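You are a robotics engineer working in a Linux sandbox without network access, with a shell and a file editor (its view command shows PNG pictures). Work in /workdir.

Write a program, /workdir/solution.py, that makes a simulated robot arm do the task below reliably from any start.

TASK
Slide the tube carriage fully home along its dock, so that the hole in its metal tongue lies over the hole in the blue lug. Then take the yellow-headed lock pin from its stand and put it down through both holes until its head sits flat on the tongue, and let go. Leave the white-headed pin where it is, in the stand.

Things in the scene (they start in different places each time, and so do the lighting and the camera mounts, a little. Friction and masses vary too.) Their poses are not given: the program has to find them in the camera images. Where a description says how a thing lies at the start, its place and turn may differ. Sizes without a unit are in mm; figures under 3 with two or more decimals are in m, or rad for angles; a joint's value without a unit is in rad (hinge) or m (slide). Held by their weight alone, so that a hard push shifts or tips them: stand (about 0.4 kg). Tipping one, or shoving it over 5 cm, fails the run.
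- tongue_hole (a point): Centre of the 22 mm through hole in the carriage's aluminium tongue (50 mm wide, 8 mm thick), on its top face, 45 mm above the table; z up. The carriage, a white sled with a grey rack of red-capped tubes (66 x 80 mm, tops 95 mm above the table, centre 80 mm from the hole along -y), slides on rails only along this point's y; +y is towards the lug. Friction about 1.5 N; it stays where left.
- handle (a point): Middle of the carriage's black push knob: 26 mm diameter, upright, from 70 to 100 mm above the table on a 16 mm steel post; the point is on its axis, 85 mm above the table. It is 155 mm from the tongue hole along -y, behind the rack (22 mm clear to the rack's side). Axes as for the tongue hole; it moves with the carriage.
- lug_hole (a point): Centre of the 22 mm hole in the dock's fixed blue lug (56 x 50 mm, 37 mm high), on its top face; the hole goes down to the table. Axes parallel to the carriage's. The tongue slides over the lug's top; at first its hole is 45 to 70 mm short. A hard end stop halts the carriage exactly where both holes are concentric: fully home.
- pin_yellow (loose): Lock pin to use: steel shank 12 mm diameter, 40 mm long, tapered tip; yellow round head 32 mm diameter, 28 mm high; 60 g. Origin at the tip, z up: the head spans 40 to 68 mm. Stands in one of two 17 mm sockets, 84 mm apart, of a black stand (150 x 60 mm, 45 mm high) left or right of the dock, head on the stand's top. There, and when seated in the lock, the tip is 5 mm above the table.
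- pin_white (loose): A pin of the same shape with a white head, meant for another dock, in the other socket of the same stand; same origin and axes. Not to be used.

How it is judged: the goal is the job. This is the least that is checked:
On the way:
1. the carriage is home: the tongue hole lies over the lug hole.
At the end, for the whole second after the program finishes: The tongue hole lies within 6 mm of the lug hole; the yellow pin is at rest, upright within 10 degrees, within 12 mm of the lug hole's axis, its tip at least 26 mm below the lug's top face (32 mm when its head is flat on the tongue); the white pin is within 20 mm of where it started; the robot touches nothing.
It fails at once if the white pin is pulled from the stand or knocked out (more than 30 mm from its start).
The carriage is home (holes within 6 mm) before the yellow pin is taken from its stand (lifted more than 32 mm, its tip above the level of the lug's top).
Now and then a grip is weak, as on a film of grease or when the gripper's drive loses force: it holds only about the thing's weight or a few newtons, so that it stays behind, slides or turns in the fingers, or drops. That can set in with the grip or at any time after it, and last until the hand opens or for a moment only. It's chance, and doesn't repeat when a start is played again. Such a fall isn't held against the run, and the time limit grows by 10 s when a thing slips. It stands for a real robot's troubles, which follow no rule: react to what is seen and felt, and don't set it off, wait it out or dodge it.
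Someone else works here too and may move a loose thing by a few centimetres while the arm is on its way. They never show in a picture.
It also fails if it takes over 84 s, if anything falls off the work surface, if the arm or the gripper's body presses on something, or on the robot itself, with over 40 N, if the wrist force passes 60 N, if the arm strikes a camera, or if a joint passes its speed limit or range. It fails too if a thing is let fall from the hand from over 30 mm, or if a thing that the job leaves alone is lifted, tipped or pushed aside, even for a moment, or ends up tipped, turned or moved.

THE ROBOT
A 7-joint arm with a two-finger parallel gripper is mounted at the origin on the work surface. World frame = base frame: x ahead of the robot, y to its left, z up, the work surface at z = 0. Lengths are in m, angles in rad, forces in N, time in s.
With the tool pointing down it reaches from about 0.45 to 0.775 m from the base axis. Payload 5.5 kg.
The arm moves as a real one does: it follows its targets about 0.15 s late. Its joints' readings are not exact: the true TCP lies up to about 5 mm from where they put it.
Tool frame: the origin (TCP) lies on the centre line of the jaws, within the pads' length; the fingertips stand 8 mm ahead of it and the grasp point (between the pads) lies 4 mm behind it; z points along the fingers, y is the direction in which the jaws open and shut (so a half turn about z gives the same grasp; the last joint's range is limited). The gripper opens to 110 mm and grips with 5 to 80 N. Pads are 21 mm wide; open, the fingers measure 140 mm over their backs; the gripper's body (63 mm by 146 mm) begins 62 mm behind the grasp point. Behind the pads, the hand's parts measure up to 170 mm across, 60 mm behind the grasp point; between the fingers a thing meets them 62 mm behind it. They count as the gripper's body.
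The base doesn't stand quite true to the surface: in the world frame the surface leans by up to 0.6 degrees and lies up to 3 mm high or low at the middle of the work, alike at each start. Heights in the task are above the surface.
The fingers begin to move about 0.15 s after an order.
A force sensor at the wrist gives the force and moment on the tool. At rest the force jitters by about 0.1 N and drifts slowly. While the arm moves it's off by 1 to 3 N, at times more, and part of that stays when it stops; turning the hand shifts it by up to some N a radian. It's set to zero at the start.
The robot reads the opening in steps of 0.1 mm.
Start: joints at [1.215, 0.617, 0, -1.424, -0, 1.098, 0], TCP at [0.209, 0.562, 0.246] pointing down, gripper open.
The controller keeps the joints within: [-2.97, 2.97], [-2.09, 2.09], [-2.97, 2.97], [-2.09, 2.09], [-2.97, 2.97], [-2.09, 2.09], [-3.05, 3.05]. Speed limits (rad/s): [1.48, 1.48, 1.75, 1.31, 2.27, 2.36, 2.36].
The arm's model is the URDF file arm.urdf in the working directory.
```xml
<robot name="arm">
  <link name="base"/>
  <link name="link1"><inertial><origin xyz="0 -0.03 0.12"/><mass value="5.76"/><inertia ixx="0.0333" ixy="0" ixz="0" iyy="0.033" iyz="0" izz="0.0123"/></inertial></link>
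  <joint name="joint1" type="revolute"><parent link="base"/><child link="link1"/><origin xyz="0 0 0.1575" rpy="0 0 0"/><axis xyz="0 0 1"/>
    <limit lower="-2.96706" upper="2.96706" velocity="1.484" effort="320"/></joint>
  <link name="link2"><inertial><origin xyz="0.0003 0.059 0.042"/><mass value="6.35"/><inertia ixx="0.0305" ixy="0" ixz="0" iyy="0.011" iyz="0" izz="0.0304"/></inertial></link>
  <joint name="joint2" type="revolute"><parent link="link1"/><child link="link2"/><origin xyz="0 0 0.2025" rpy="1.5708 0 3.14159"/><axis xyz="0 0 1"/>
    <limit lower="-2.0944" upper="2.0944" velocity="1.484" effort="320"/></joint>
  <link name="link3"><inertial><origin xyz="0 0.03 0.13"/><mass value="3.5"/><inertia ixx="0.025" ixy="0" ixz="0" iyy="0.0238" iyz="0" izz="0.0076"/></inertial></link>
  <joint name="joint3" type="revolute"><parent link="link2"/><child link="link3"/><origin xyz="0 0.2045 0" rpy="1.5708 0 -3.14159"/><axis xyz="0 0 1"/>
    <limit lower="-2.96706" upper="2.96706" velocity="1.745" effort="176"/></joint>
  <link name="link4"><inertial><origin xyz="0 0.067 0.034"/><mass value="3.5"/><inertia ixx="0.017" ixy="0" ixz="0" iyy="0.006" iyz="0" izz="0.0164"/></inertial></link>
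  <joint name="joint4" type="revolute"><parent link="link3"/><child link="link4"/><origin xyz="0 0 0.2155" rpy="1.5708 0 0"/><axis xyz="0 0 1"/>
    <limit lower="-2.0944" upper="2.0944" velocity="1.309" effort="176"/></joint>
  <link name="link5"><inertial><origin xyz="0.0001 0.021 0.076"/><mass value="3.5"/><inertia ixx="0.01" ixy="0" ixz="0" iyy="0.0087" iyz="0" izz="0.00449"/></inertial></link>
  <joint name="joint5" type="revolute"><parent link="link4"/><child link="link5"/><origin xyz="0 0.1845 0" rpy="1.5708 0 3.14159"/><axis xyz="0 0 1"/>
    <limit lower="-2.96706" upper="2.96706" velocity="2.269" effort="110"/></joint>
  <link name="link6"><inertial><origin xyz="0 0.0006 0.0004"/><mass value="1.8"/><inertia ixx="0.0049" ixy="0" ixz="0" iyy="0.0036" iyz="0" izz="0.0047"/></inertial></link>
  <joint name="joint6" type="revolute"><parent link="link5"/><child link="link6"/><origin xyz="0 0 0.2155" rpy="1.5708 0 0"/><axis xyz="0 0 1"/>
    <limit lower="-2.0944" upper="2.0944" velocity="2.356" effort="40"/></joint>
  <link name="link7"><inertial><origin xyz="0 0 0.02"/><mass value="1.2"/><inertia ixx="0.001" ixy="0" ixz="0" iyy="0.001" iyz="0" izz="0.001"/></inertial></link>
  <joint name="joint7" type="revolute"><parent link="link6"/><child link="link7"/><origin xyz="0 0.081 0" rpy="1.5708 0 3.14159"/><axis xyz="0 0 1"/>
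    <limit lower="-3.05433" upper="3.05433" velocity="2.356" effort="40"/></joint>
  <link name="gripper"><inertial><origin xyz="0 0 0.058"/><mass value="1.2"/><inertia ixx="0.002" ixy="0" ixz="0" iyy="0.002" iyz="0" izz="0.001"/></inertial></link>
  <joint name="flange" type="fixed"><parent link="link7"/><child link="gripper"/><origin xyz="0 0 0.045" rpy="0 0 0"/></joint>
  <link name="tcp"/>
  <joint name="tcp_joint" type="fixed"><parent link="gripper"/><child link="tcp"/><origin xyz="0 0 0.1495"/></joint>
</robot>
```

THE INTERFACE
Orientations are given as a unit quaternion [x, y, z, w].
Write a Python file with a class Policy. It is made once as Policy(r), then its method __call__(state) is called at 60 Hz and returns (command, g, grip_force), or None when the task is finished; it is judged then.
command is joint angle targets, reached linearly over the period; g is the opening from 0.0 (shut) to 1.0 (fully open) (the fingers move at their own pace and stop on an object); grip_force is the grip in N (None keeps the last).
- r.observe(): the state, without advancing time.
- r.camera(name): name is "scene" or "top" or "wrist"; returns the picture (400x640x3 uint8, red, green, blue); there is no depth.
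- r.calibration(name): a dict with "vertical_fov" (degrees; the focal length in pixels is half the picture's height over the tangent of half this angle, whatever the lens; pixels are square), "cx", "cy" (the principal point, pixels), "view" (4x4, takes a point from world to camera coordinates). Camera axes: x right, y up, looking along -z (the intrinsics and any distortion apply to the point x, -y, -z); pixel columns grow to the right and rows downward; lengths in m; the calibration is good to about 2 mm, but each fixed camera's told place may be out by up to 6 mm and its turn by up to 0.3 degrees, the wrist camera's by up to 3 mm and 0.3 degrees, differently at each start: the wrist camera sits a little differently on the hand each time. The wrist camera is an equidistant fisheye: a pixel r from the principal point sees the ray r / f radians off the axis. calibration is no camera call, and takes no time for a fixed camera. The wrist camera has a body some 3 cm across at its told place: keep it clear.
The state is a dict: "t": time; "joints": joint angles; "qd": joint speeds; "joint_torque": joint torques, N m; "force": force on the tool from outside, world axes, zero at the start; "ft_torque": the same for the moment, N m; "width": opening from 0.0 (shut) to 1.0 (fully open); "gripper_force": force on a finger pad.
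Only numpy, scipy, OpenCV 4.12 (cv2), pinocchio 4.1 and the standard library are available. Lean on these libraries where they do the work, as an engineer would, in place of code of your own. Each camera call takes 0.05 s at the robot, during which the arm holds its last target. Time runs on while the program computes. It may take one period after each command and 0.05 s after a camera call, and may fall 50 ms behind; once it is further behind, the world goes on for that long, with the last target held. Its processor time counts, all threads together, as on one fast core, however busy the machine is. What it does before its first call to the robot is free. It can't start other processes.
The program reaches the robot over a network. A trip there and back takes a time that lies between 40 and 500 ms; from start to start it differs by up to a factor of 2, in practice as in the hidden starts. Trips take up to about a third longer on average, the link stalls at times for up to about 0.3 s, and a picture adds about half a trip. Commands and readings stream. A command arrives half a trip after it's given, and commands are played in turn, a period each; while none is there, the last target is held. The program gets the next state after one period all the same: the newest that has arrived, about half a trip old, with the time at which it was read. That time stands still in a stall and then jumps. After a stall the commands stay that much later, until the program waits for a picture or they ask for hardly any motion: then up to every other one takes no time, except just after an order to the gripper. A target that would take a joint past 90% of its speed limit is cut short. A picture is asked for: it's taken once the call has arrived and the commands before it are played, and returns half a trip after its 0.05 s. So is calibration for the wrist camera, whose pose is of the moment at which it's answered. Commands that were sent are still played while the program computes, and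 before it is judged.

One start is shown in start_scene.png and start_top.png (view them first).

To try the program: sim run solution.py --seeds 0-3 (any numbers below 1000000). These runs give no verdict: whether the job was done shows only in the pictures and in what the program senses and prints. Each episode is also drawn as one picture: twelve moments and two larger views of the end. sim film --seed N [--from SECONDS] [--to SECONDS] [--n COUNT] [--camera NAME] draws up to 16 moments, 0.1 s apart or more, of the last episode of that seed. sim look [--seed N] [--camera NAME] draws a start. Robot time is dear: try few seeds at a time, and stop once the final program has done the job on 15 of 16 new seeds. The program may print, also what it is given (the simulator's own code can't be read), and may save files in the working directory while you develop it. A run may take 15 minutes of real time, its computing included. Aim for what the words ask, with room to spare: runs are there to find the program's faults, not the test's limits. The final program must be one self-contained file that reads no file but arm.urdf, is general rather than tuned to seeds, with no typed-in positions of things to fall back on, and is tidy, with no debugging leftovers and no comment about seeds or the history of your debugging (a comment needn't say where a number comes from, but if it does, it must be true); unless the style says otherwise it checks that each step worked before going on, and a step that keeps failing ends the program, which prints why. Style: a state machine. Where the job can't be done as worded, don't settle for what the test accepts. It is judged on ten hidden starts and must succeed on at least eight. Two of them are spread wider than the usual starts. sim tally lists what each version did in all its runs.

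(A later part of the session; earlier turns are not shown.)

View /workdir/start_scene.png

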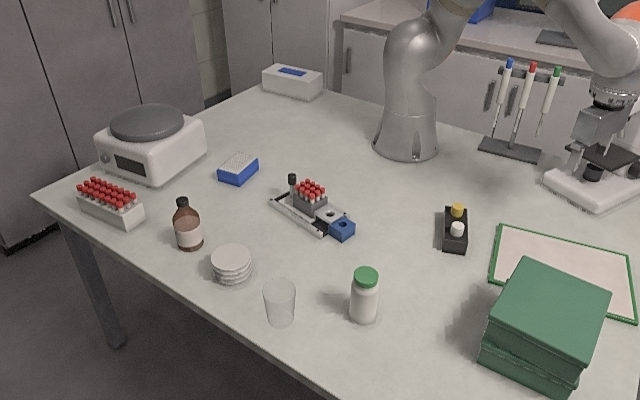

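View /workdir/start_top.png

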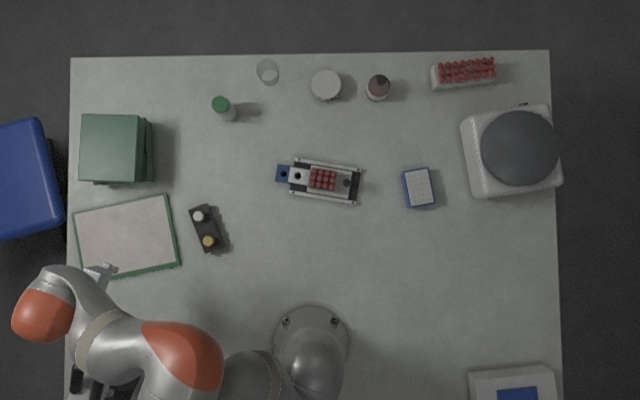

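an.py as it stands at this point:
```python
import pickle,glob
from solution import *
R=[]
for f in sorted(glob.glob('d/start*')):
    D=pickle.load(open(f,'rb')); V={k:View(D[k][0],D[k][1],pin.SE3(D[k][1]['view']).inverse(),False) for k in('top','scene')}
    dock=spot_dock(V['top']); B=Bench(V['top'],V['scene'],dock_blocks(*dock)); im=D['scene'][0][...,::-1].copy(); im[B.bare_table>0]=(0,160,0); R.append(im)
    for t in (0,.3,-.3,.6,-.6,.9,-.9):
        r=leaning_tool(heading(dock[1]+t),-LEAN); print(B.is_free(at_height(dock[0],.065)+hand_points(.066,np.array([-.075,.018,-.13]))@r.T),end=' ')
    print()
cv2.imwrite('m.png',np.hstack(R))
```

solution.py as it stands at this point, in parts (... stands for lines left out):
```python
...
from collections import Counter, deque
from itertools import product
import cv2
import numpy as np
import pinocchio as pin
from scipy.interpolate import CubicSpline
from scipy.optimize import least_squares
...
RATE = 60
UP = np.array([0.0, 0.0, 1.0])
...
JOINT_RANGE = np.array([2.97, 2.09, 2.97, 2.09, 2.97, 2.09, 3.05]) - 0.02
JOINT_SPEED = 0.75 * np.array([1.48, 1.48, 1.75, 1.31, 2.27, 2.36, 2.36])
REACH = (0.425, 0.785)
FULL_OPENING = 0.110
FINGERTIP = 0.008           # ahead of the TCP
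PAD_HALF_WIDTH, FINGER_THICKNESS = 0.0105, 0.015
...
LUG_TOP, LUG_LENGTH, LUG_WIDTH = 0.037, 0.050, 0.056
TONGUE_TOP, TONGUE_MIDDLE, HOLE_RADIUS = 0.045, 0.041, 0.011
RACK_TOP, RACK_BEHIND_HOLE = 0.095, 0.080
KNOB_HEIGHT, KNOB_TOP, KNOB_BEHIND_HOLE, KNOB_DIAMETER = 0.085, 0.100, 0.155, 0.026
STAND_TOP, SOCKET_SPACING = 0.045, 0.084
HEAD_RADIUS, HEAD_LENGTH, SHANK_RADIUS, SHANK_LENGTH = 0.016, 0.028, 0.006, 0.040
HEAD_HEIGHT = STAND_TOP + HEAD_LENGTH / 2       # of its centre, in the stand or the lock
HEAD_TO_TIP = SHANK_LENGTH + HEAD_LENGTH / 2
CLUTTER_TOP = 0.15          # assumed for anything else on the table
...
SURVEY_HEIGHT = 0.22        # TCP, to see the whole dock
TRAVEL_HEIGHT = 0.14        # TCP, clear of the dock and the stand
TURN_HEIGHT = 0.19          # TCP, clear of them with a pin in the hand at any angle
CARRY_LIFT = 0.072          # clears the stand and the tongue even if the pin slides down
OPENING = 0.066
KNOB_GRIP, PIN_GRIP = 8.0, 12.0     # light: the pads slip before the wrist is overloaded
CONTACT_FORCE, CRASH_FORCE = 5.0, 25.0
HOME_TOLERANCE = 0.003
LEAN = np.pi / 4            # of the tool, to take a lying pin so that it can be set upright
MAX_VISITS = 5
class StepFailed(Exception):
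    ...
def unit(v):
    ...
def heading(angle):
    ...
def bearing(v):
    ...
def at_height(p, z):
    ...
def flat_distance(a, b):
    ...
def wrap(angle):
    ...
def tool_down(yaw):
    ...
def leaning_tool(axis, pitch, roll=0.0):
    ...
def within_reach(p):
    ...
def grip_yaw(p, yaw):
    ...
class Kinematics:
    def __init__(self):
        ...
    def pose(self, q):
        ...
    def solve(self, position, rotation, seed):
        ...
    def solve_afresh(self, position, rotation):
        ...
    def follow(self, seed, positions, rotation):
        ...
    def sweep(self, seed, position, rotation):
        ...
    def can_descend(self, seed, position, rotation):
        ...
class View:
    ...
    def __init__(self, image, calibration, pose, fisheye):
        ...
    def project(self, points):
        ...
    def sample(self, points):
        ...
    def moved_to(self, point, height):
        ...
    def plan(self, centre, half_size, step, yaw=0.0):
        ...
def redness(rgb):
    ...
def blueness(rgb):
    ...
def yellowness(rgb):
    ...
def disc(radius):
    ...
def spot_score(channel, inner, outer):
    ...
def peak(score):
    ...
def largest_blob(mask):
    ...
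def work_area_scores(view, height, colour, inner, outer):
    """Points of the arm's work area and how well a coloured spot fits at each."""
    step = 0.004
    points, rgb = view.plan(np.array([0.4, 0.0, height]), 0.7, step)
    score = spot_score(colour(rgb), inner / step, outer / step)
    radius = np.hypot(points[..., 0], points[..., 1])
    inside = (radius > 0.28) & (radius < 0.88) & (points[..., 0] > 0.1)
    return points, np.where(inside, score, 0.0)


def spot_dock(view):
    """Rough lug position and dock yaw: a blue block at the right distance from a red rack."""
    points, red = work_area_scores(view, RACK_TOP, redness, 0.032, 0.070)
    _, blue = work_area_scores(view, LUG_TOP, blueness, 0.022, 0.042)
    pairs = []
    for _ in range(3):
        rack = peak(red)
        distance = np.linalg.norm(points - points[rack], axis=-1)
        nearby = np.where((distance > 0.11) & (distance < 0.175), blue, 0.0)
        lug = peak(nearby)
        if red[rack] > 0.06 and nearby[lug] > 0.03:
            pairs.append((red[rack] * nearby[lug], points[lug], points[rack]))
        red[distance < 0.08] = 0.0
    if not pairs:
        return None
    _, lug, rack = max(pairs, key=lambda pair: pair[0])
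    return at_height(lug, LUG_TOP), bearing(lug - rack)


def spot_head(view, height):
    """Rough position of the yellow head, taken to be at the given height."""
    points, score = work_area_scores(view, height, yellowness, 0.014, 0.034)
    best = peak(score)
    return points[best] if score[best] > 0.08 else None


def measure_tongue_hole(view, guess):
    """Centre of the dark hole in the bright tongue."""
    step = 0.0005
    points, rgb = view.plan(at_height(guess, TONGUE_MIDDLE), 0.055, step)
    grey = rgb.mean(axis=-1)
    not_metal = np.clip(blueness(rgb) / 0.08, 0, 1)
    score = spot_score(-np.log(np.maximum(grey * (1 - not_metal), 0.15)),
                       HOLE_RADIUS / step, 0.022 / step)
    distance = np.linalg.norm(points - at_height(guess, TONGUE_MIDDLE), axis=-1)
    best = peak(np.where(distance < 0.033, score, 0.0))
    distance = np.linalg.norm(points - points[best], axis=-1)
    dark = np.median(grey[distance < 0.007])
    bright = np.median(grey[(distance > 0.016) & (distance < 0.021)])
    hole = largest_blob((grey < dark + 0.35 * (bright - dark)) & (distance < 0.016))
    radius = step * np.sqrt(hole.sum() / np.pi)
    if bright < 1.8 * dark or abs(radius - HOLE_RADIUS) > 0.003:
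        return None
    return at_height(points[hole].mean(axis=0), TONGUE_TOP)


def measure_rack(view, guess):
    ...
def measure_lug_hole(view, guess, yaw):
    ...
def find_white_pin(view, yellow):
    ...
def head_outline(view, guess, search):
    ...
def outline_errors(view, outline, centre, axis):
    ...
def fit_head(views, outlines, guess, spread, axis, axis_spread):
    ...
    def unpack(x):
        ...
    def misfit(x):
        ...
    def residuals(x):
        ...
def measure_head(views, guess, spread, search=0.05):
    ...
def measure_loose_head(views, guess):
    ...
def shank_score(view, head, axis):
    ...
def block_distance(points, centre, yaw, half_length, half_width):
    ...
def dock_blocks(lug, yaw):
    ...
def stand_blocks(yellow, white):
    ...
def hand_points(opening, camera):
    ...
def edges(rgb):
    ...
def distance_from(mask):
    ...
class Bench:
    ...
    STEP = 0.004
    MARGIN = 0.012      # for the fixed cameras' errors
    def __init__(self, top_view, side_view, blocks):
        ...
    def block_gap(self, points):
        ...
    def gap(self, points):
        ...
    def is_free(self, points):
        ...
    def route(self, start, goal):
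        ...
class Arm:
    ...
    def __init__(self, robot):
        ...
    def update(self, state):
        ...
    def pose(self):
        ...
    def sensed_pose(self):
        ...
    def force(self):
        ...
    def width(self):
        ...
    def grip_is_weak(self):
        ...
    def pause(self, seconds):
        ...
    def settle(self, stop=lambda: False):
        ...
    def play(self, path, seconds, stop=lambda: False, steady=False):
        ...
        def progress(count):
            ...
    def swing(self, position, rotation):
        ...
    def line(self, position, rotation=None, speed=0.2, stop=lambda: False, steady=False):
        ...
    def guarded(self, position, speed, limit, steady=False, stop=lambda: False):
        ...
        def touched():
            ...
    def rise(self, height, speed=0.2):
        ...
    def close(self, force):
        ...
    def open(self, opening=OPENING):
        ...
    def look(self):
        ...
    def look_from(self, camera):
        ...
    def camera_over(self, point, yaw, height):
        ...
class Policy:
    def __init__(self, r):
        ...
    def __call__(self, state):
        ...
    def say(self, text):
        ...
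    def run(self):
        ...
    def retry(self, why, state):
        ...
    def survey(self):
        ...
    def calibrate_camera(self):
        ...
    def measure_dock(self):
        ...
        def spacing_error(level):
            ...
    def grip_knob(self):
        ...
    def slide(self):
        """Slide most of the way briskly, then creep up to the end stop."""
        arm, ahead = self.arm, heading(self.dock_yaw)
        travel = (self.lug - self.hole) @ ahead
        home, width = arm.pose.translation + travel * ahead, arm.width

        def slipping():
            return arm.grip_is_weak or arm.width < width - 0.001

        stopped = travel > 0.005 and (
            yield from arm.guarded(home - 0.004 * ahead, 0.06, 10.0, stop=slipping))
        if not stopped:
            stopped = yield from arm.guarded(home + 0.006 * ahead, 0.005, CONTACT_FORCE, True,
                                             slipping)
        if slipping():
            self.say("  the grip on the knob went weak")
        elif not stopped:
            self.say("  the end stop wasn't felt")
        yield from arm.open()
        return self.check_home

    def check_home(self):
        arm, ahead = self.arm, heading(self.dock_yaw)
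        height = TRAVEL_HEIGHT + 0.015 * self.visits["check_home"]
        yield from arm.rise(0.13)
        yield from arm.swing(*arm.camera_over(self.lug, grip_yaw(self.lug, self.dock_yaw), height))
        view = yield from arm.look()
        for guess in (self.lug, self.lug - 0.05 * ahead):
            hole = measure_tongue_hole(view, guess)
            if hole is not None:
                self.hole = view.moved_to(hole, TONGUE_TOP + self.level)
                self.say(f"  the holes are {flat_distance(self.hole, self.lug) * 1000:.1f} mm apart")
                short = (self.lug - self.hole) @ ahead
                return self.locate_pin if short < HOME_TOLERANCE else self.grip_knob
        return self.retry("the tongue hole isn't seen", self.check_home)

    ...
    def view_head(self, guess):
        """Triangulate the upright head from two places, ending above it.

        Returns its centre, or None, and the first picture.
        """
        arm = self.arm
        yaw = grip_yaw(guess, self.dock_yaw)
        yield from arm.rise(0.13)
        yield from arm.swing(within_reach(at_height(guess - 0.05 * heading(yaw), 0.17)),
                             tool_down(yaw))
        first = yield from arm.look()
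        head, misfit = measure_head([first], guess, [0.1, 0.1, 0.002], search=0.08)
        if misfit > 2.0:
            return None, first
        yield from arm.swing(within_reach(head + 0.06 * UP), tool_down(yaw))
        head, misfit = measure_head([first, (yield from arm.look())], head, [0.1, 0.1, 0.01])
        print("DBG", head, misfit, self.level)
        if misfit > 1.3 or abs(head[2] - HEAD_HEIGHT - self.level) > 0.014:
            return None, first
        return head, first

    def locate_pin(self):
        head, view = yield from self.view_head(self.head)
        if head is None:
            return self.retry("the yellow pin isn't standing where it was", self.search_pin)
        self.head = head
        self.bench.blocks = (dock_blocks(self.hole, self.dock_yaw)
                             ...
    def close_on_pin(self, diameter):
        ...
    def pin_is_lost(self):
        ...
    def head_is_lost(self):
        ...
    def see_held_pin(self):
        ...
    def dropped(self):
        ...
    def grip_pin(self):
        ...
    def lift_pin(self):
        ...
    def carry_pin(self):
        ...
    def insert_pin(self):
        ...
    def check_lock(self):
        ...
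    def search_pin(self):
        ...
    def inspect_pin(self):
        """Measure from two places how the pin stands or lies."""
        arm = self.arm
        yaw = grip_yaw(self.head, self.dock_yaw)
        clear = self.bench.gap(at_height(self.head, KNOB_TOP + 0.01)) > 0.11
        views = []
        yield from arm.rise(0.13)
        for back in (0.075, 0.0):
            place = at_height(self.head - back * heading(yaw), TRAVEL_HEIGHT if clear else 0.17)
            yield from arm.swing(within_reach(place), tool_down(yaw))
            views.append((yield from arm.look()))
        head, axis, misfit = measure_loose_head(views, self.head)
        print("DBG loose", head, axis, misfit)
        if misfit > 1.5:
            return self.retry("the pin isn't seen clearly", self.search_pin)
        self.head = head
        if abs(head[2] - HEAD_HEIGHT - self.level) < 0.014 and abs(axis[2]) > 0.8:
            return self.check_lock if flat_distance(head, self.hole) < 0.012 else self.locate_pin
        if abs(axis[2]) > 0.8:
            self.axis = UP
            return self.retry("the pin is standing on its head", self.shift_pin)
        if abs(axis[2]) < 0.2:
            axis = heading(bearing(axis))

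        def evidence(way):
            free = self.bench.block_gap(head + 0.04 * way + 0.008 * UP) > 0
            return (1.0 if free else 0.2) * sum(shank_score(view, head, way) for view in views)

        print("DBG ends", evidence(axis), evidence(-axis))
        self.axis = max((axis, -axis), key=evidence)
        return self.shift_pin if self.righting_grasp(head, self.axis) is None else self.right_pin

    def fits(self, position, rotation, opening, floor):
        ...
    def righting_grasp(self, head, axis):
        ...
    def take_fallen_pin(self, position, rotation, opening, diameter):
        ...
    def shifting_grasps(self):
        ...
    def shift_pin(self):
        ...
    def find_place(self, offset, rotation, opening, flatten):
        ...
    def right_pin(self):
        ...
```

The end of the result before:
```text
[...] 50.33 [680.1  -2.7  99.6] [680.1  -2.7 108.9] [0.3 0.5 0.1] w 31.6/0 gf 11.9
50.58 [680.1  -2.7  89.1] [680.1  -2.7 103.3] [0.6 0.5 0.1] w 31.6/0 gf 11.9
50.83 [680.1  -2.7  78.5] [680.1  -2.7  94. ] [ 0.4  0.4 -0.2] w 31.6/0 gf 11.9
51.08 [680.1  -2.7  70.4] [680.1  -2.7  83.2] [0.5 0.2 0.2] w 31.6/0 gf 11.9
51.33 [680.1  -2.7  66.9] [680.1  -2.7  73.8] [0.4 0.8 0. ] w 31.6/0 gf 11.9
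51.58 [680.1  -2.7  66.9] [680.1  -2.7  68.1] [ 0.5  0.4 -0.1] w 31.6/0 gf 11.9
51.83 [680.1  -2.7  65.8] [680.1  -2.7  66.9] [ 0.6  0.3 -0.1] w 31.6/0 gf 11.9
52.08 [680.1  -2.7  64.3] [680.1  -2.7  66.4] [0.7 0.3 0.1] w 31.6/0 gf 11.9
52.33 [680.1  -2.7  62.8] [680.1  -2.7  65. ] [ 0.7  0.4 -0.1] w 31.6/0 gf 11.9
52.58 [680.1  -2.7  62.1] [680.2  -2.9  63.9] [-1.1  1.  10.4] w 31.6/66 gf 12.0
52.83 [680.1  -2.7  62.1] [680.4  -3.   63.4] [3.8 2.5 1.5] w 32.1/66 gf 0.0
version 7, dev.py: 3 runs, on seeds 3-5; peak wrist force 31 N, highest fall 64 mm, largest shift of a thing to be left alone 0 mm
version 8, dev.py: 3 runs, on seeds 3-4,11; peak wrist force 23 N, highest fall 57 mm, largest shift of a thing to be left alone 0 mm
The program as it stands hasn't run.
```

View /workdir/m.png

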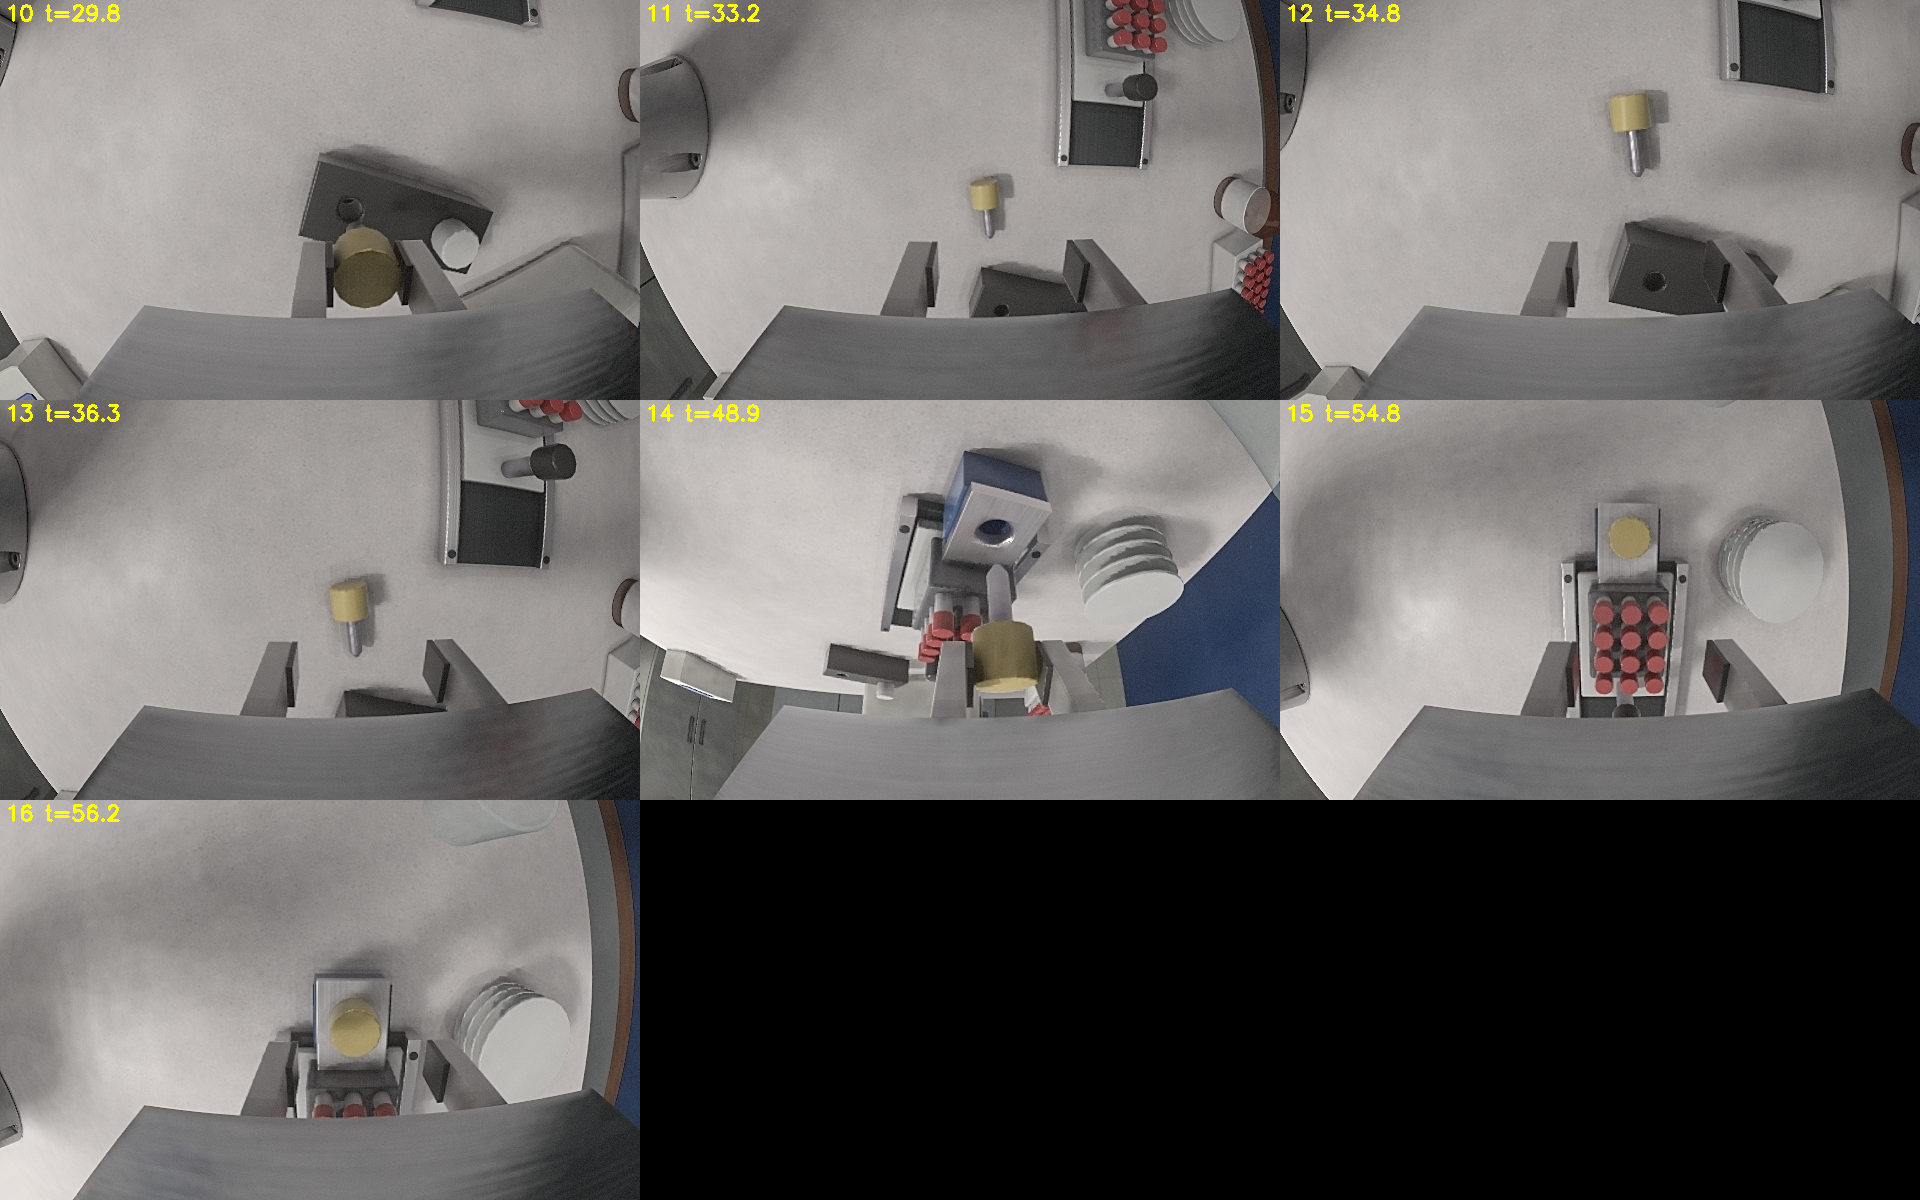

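```bash
cd /workdir; python3 - <<'E'
s=open('solution.py').read()
def rep(a,b):
    global s
    assert s.count(a)==1,(s.count(a),a); s=s.replace(a,b)
rep("home, width = arm.pose.translation + travel * ahead, arm.width","home = arm.pose.translation + travel * ahead")
rep("arm.width < width - 0.001","arm.width < KNOB_DIAMETER - 0.002")
rep("if abs(axis[2]) < 0.2:","if abs(axis[2]) < 0.25:")
rep("if misfit > 2.0:","if misfit > 3.0:")
rep("if misfit > 1.3 or","if misfit > 2.0 or")
rep("if misfit > 1.5:","if misfit > 2.0:")
open('solution.py','w').write(s)
E
mkdir -p tops; for s in $(seq 100 135); do f=$(sim look --seed $s --camera top | awk '{print $2}'); mv $f tops/$s.png; done
cat > an.py <<'E'
import pickle,glob
import solution as S
from solution import *
np.set_printoptions(precision=3,suppress=True)
cal=pickle.load(open(sorted(glob.glob('d/start*'))[0],'rb'))['top'][1]; IM=[]
for f in sorted(glob.glob('tops/*')):
    im=cv2.imread(f); v=View(im[...,::-1],cal,pin.SE3(cal['view']).inverse(),False)
    lug,yaw=spot_dock(v); h=spot_head(v,.073); w=find_white_pin(v,h)
    pts,sc=work_area_scores(v,.073,yellowness,.014,.034); d=np.linalg.norm(pts-h,axis=-1)
    _,b=work_area_scores(v,LUG_TOP,blueness,.022,.042); dl=np.linalg.norm((pts-lug)[...,:2],axis=-1)
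    B=Bench(v,v,dock_blocks(lug,yaw)+stand_blocks(h,w)); r=B.route(at_height(h,.134),at_height(lug,.134))
    print(f,lug[:2],round(np.degrees(yaw)),'r',round(np.hypot(*h[:2]),2),'yel %.2f/%.2f blue %.2f/%.2f'%(sc.max(),sc[d>.04].max(),b[dl<.01].max(),b[dl>.05].max()),r is not None)
    for p,c in((lug,(255,255,0)),(h,(0,0,255)),(w,(255,0,255))): cv2.circle(im,tuple(v.project(p).astype(int)),3,c,-1)
    if r is not None:
        for p in r: cv2.circle(im,tuple(v.project(p).astype(int)),1,(0,255,255),-1)
    IM.append(im[60:270,150:480])
cv2.imwrite('m.png',np.vstack([np.hstack(IM[i:i+6]) for i in range(0,36,6)]))
for f in sorted(glob.glob('d/r_*')):
    P,L=pickle.load(open(f,'rb')); p=P[0]; v=View(p[1],p[2],pin.SE3(p[2]['view']).inverse(),False); h=spot_head(v,.073); lug,yaw=spot_dock(v)
    W=[View(p[1],p[2],pin.SE3(p[3]),True) for p in P if p[0]=='wrist']; o=[]
    for i in (0,1,3):
        ho=measure_tongue_hole(W[i],lug-(.06 if i<3 else 0)*heading(yaw)); pts,rgb=W[i].plan(at_height(ho,.041),.03,.0005); g=rgb.mean(-1); d=np.linalg.norm((pts-ho)[...,:2],axis=-1)
        dk,br=np.median(g[d<.007]),np.median(g[(d>.016)&(d<.021)]); o+=[br/dk,.5*np.sqrt(((g<dk+.35*(br-dk))&(d<.016)).sum()/np.pi)]
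    h2=spot_head(W[4],.073); print(f,np.round(o,1),None if h2 is None else round(flat_distance(h,h2),3))
E
python3 an.py
```

View /workdir/m.png

```text
tops/100.png [0.648 0.036] 72 r 0.69 yel 0.19/0.09 blue 0.05/0.05 True
tops/101.png [0.62  0.208] 93 r 0.68 yel 0.22/0.10 blue 0.09/0.06 True
tops/102.png [0.548 0.22 ] 82 r 0.65 yel 0.20/0.09 blue 0.07/0.05 True
tops/103.png [ 0.636 -0.04 ] 104 r 0.64 yel 0.23/0.09 blue 0.07/0.06 True
tops/104.png [0.64 0.1 ] 77 r 0.53 yel 0.24/0.09 blue 0.07/0.07 True
tops/105.png [0.604 0.16 ] 93 r 0.68 yel 0.21/0.09 blue 0.08/0.12 True
tops/106.png [0.556 0.056] 88 r 0.7 yel 0.21/0.09 blue 0.08/0.06 True
tops/107.png [0.5   0.132] 97 r 0.54 yel 0.22/0.07 blue 0.07/0.06 True
tops/108.png [0.708 0.004] 87 r 0.68 yel 0.22/0.08 blue 0.08/0.11 True
tops/109.png [0.644 0.052] 85 r 0.56 yel 0.22/0.07 blue 0.08/0.06 True
tops/110.png [0.608 0.02 ] 90 r 0.52 yel 0.20/0.09 blue 0.08/0.07 True
tops/111.png [0.428 0.136] 97 r 0.56 yel 0.19/0.08 blue 0.08/0.07 True
tops/112.png [0.568 0.112] 74 r 0.55 yel 0.25/0.11 blue 0.10/0.06 True
tops/113.png [0.448 0.004] 93 r 0.67 yel 0.19/0.07 blue 0.07/0.06 True
tops/114.png [0.536 0.052] 97 r 0.5 yel 0.25/0.11 blue 0.09/0.10 True
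tops/115.png [0.608 0.184] 103 r 0.62 yel 0.22/0.08 blue 0.08/0.08 True
tops/116.png [0.532 0.136] 108 r 0.65 yel 0.16/0.10 blue 0.08/0.05 True
tops/117.png [0.496 0.108] 87 r 0.56 yel 0.23/0.10 blue 0.08/0.05 True
tops/118.png [0.64  0.264] 79 r 0.58 yel 0.17/0.09 blue 0.09/0.08 True
tops/119.png [0.604 0.044] 80 r 0.56 yel 0.21/0.10 blue 0.08/0.06 True
tops/120.png [0.624 0.16 ] 98 r 0.66 yel 0.19/0.10 blue 0.08/0.06 True
tops/121.png [0.56  0.012] 93 r 0.64 yel 0.22/0.08 blue 0.07/0.06 True
tops/122.png [0.524 0.152] 80 r 0.61 yel 0.18/0.07 blue 0.07/0.12 True
tops/123.png [0.46  0.044] 80 r 0.52 yel 0.22/0.08 blue 0.08/0.07 True
tops/124.png [0.62  0.196] 100 r 0.56 yel 0.23/0.08 blue 0.08/0.05 True
tops/125.png [ 0.648 -0.008] 77 r 0.65 yel 0.22/0.09 blue 0.09/0.11 True
tops/126.png [0.5   0.116] 108 r 0.49 yel 0.18/0.07 blue 0.07/0.11 True
tops/127.png [0.476 0.088] 106 r 0.59 yel 0.20/0.08 blue 0.07/0.07 True
tops/128.png [0.676 0.016] 88 r 0.66 yel 0.18/0.09 blue 0.09/0.06 True
tops/129.png [0.5   0.112] 104 r 0.68 yel 0.21/0.09 blue 0.08/0.06 True
tops/130.png [ 0.556 -0.032] 87 r 0.59 yel 0.25/0.10 blue 0.09/0.07 True
tops/131.png [0.604 0.012] 81 r 0.52 yel 0.22/0.08 blue 0.09/0.06 True
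tops/132.png [0.408 0.112] 106 r 0.48 yel 0.23/0.10 blue 0.10/0.07 False
tops/133.png [0.5   0.016] 95 r 0.68 yel 0.19/0.07 blue 0.08/0.05 True
tops/134.png [0.568 0.104] 101 r 0.49 yel 0.18/0.09 blue 0.08/0.05 True
tops/135.png [0.56  0.144] 107 r 0.5 yel 0.22/0.11 blue 0.09/0.06 True
d/r_213873587.pkl [12.6 10.8 12.4 10.8  9.6 10.4] 0.006
d/r_213884615.pkl [14.9 10.8 14.2 10.8  7.9  9.7] 0.004
d/r_213892111.pkl [ 3.3 11.8  3.2 12.   2.4 12. ] 0.013
d/r_213999941.pkl [ 7.5 11.1  7.5 11.1  6.6  9.8] 0.009
d/r_214000697.pkl [17.1 11.  17.4 11.1  6.8 11. ] 0.006
d/r_214000995.pkl [ 3.7 11.7  3.8 11.6  3.3 10.8] 0.009
d/r_214037574.pkl [22.1 10.6 28.7 10.7  5.6 10.8] 0.004
d/r_214062117.pkl [ 3.4 11.3  3.  11.3  2.5 11.5] 0.004
d/r_214065540.pkl [18.  10.8 14.9 10.9  8.2 10.7] 0.0
d/r_214088373.pkl [20.4 10.7 17.2 11.   9.4  9.9] 0.009
d/r_214107387.pkl [10.7 10.9  8.7 11.1  6.6 10.3] 0.006
d/r_214212161.pkl [14.9 10.8 14.2 10.8  7.9  9.7] 0.004
d/r_214212543.pkl [ 3.7 11.7  3.8 11.6  3.3 10.8] 0.009
d/r_214214551.pkl [17.1 11.  17.2 11.   7.1 10.9] 0.006
d/r_214570263.pkl [14.6 10.8 13.8 10.8  7.5  9.6] 0.0
d/r_214571589.pkl [18.1 11.  19.7 11.   6.8 11. ] 0.006
d/r_214573905.pkl [21.3 10.6 27.  10.7  5.8 11.2] 0.004
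d/r_214577133.pkl [ 3.8 11.7  3.8 11.6  3.2 11.4] None
d/r_214635135.pkl [15.5 11.  19.3 11.   7.  11. ] 0.006
d/r_214642862.pkl [ 3.8 11.7  3.7 11.6  3.1 11.3] None
d/r_214681080.pkl [26.1 10.6 30.5 10.7  5.8 11.1] 0.004
d/r_214875361.pkl [ 3.8 11.7  3.8 11.6  3.1 11.4] None
d/r_214885663.pkl [17.3 11.  17.4 11.   6.7 11.3] 0.004
d/r_214890551.pkl [17.9 10.9 19.3 11.   9.3 10.8] None
```

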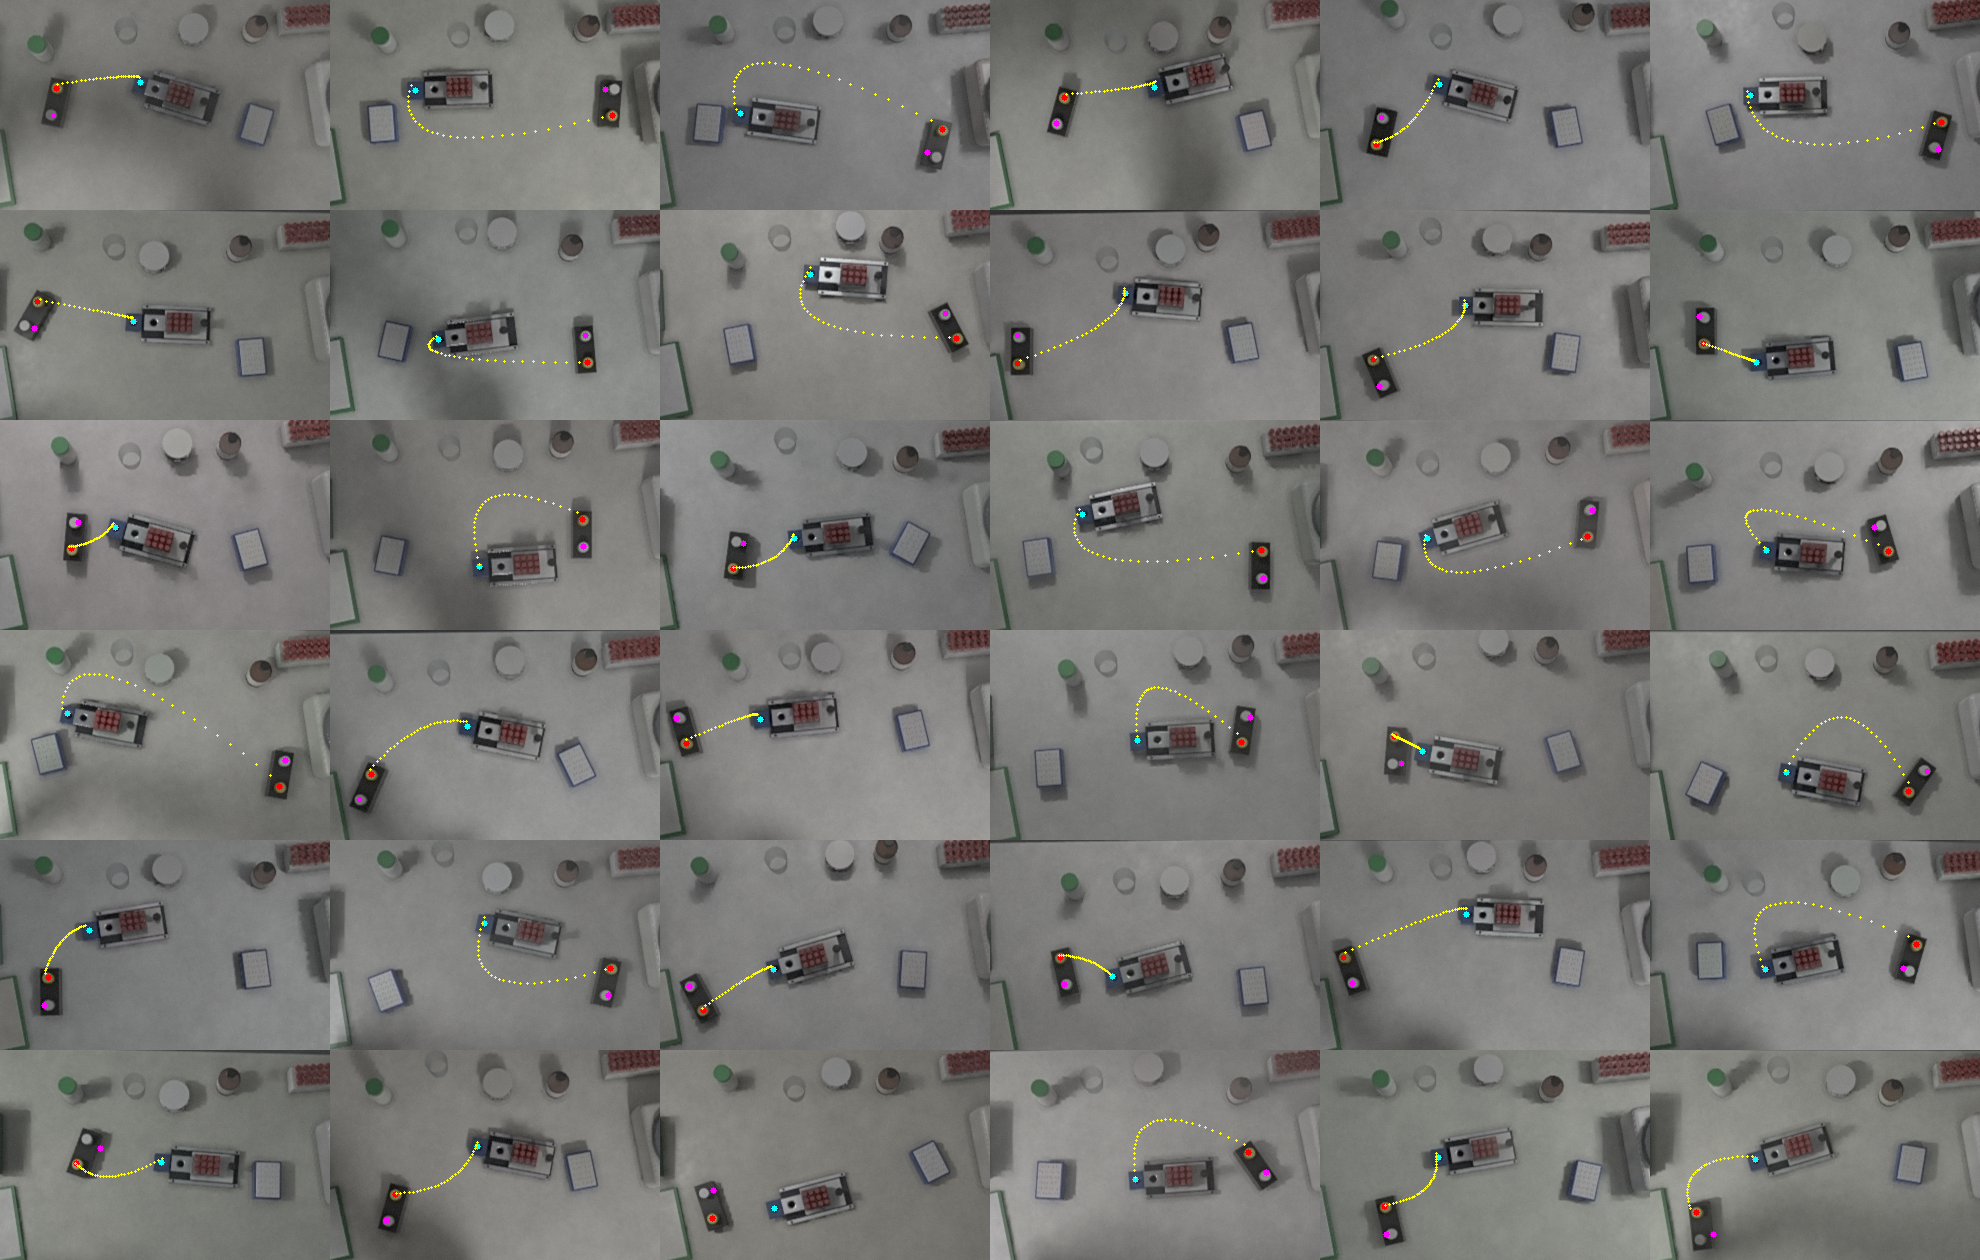

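```bash
cd /workdir; python3 - <<'E'
s=open('solution.py').read()
def rep(a,b):
    global s
    assert s.count(a)==1,(s.count(a),a); s=s.replace(a,b)
rep("spot_score(colour(rgb), inner","spot_score(np.maximum(colour(rgb), 0), inner")
rep("bright < 1.8 * dark","bright < 1.4 * dark")
rep("nearby[lug] > 0.03","nearby[lug] > 0.02")
rep("red[rack] > 0.06","red[rack] > 0.04")
rep("score[best] > 0.08","score[best] > 0.07")
open('solution.py','w').write(s)
E
sed -i '/^for f in sorted(glob.glob(.d\/r_/,$d' an.py; python3 an.py | awk '{print $(NF-3),$(NF-1)}' | tr '\n' ';'; echo
cat > stale.txt <<'E'

_S=Policy
class Policy(_S):
    def locate_pin(s):
        first=s.visits['locate_pin']==1; rng=np.random.default_rng()
        if first: s.head=s.head+.045*heading(rng.uniform(0,7))
        n=yield from super().locate_pin()
        if first: s.head=s.head+.007*heading(rng.uniform(0,7))
        return n
E
cat solution.py stale.txt rec.txt > dev.py; sim run dev.py --seeds 102,103,108,132 | grep -vE "s  [a-z_]+$"; sim tally | tail -2
```

```text
0.19/0.01 0.05/0.04;0.22/0.01 0.09/0.06;0.20/0.02 0.07/0.04;0.23/0.01 0.07/0.05;0.24/0.02 0.07/0.04;0.21/0.03 0.08/0.04;0.20/0.00 0.08/0.05;0.22/0.01 0.07/0.03;0.22/0.01 0.08/0.05;0.22/0.00 0.08/0.04;0.20/0.02 0.08/0.04;0.19/0.01 0.08/0.05;0.25/0.03 0.10/0.04;0.19/0.01 0.07/0.03;0.25/0.02 0.09/0.05;0.22/0.00 0.08/0.05;0.15/0.01 0.08/0.03;0.23/0.02 0.08/0.05;0.17/0.01 0.09/0.04;0.21/0.01 0.08/0.04;0.18/0.01 0.08/0.05;0.22/0.03 0.07/0.03;0.17/0.02 0.07/0.04;0.22/0.02 0.08/0.04;0.23/0.02 0.08/0.03;0.21/0.02 0.09/0.05;0.18/0.02 0.07/0.03;0.20/0.02 0.07/0.03;0.18/0.01 0.09/0.05;0.21/0.01 0.08/0.04;0.24/0.00 0.09/0.05;0.22/0.01 0.09/0.04;0.22/0.01 0.10/0.06;0.19/0.01 0.08/0.04;0.18/0.00 0.08/0.05;0.21/0.01 0.09/0.05;
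seed 102: ran (39.94 s, 0.14 s of it while the program computed)
  peaks (forces smoothed over 0.04 s; joint_speed as a share of its limit): {'wrist_N': 56.48, 'joint_speed': 0.74}
  printed:
      8.0 s    the carriage is 67.9 mm short
     16.4 s    the holes are 0.6 mm apart
    DBG [ 0.49831801 -0.41111862  0.06083103] 0.5358697835306138 -0.008499999999999999
    DBG between [ 6.3 -3.8 -0.1] 0.7365432263805806
    DBG held [ 0.3 -0.1 -0.8] 0.9033108496143876 11.9998799264431
    DBG held [ 0.2 -0.1 -0.6] 2.041290918531049 11.999889314174652
    DBG felt True -3.0484411704882195
     38.4 s  giving up: the gripper doesn't open
    d/r_215145718.pkl
seed 103: ran (40.06 s, 0.13 s of it while the program computed)
  peaks (forces smoothed over 0.04 s; joint_speed as a share of its limit): {'wrist_N': 27.2, 'joint_speed': 0.74}
  printed:
      8.5 s    the carriage is 70.6 mm short
     18.3 s    the holes are 0.8 mm apart
    DBG [0.59552295 0.24513991 0.05731518] 0.4637478864997276 -0.004999999999999996
    DBG between [-0.6 -7.3 -0.1] 1.2293098377904297
    DBG held [ 0.4  0.1 -1.2] 2.045670743242049 11.999955475330353
    DBG held [ 0.4  0.1 -0.2] 2.6358435657200814 11.999955922365189
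    DBG felt True 3.6861750897802805
    DBG [ 0.62701575 -0.03925533  0.05681983] 0.6513834215272453 -0.004999999999999996
     38.1 s    the head is 1.5 mm off the axis and +2.8 mm from its expected height
     38.1 s  done: the carriage is home and the yellow pin is seated
    d/r_215133989.pkl
seed 108: ran (38.6 s, 0.14 s of it while the program computed)
  peaks (forces smoothed over 0.04 s; joint_speed as a share of its limit): {'wrist_N': 23.12, 'joint_speed': 0.74}
  printed:
      7.9 s    the carriage is 55.1 mm short
     15.8 s    the holes are 0.6 mm apart
    DBG [ 0.47932031 -0.42512624  0.05874566] 0.6820736328313504 -0.002999999999999994
    DBG between [-5.2  5.3 -0. ] 0.9249743162754712
    DBG held [ 0.4 -0.1 -2. ] 1.8457269648223198 11.999915689229965
    DBG held [ 0.4 -0.1  1.2] 1.9533124943542348 11.999921053647995
    DBG felt True -1.949356929608126
    DBG [0.69897363 0.0285686  0.05278205] 0.7962341798538163 -0.002999999999999994
     36.9 s    the head is 1.3 mm off the axis and -3.2 mm from its expected height
     36.9 s  done: the carriage is home and the yellow pin is seated
    d/r_215134276.pkl
seed 132: ran (41.73 s, 0.14 s of it while the program computed)
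  peaks (forces smoothed over 0.04 s; joint_speed as a share of its limit): {'wrist_N': 20.45, 'joint_speed': 0.74}
  printed:
      7.5 s    the carriage is 54.7 mm short
     16.7 s    the holes are 76.5 mm apart
     20.7 s    no knob in the hand (0 mm)
     22.5 s    the holes are 75.2 mm apart
     26.5 s    no knob in the hand (0 mm)
     28.3 s    the holes are 73.8 mm apart
     32.3 s    no knob in the hand (0 mm)
     34.1 s    the holes are 73.4 mm apart
     38.1 s    no knob in the hand (0 mm)
     40.0 s    the holes are 73.4 mm apart
     40.0 s  giving up: grip_knob was tried 5 times
    d/r_215133868.pkl
seed 102 drawn, picture: /workdir/pics/film_33_102.png
seed 103 drawn, picture: /workdir/pics/film_33_103.png
seed 108 drawn, picture: /workdir/pics/film_33_108.png
seed 132 drawn, picture: /workdir/pics/film_33_132.png
4 run
version 9, dev.py: 4 runs, on seeds 102-103,108,132; peak wrist force 56 N, highest fall 0 mm, largest shift of a thing to be left alone 0 mm
The program as it stands hasn't run.
```

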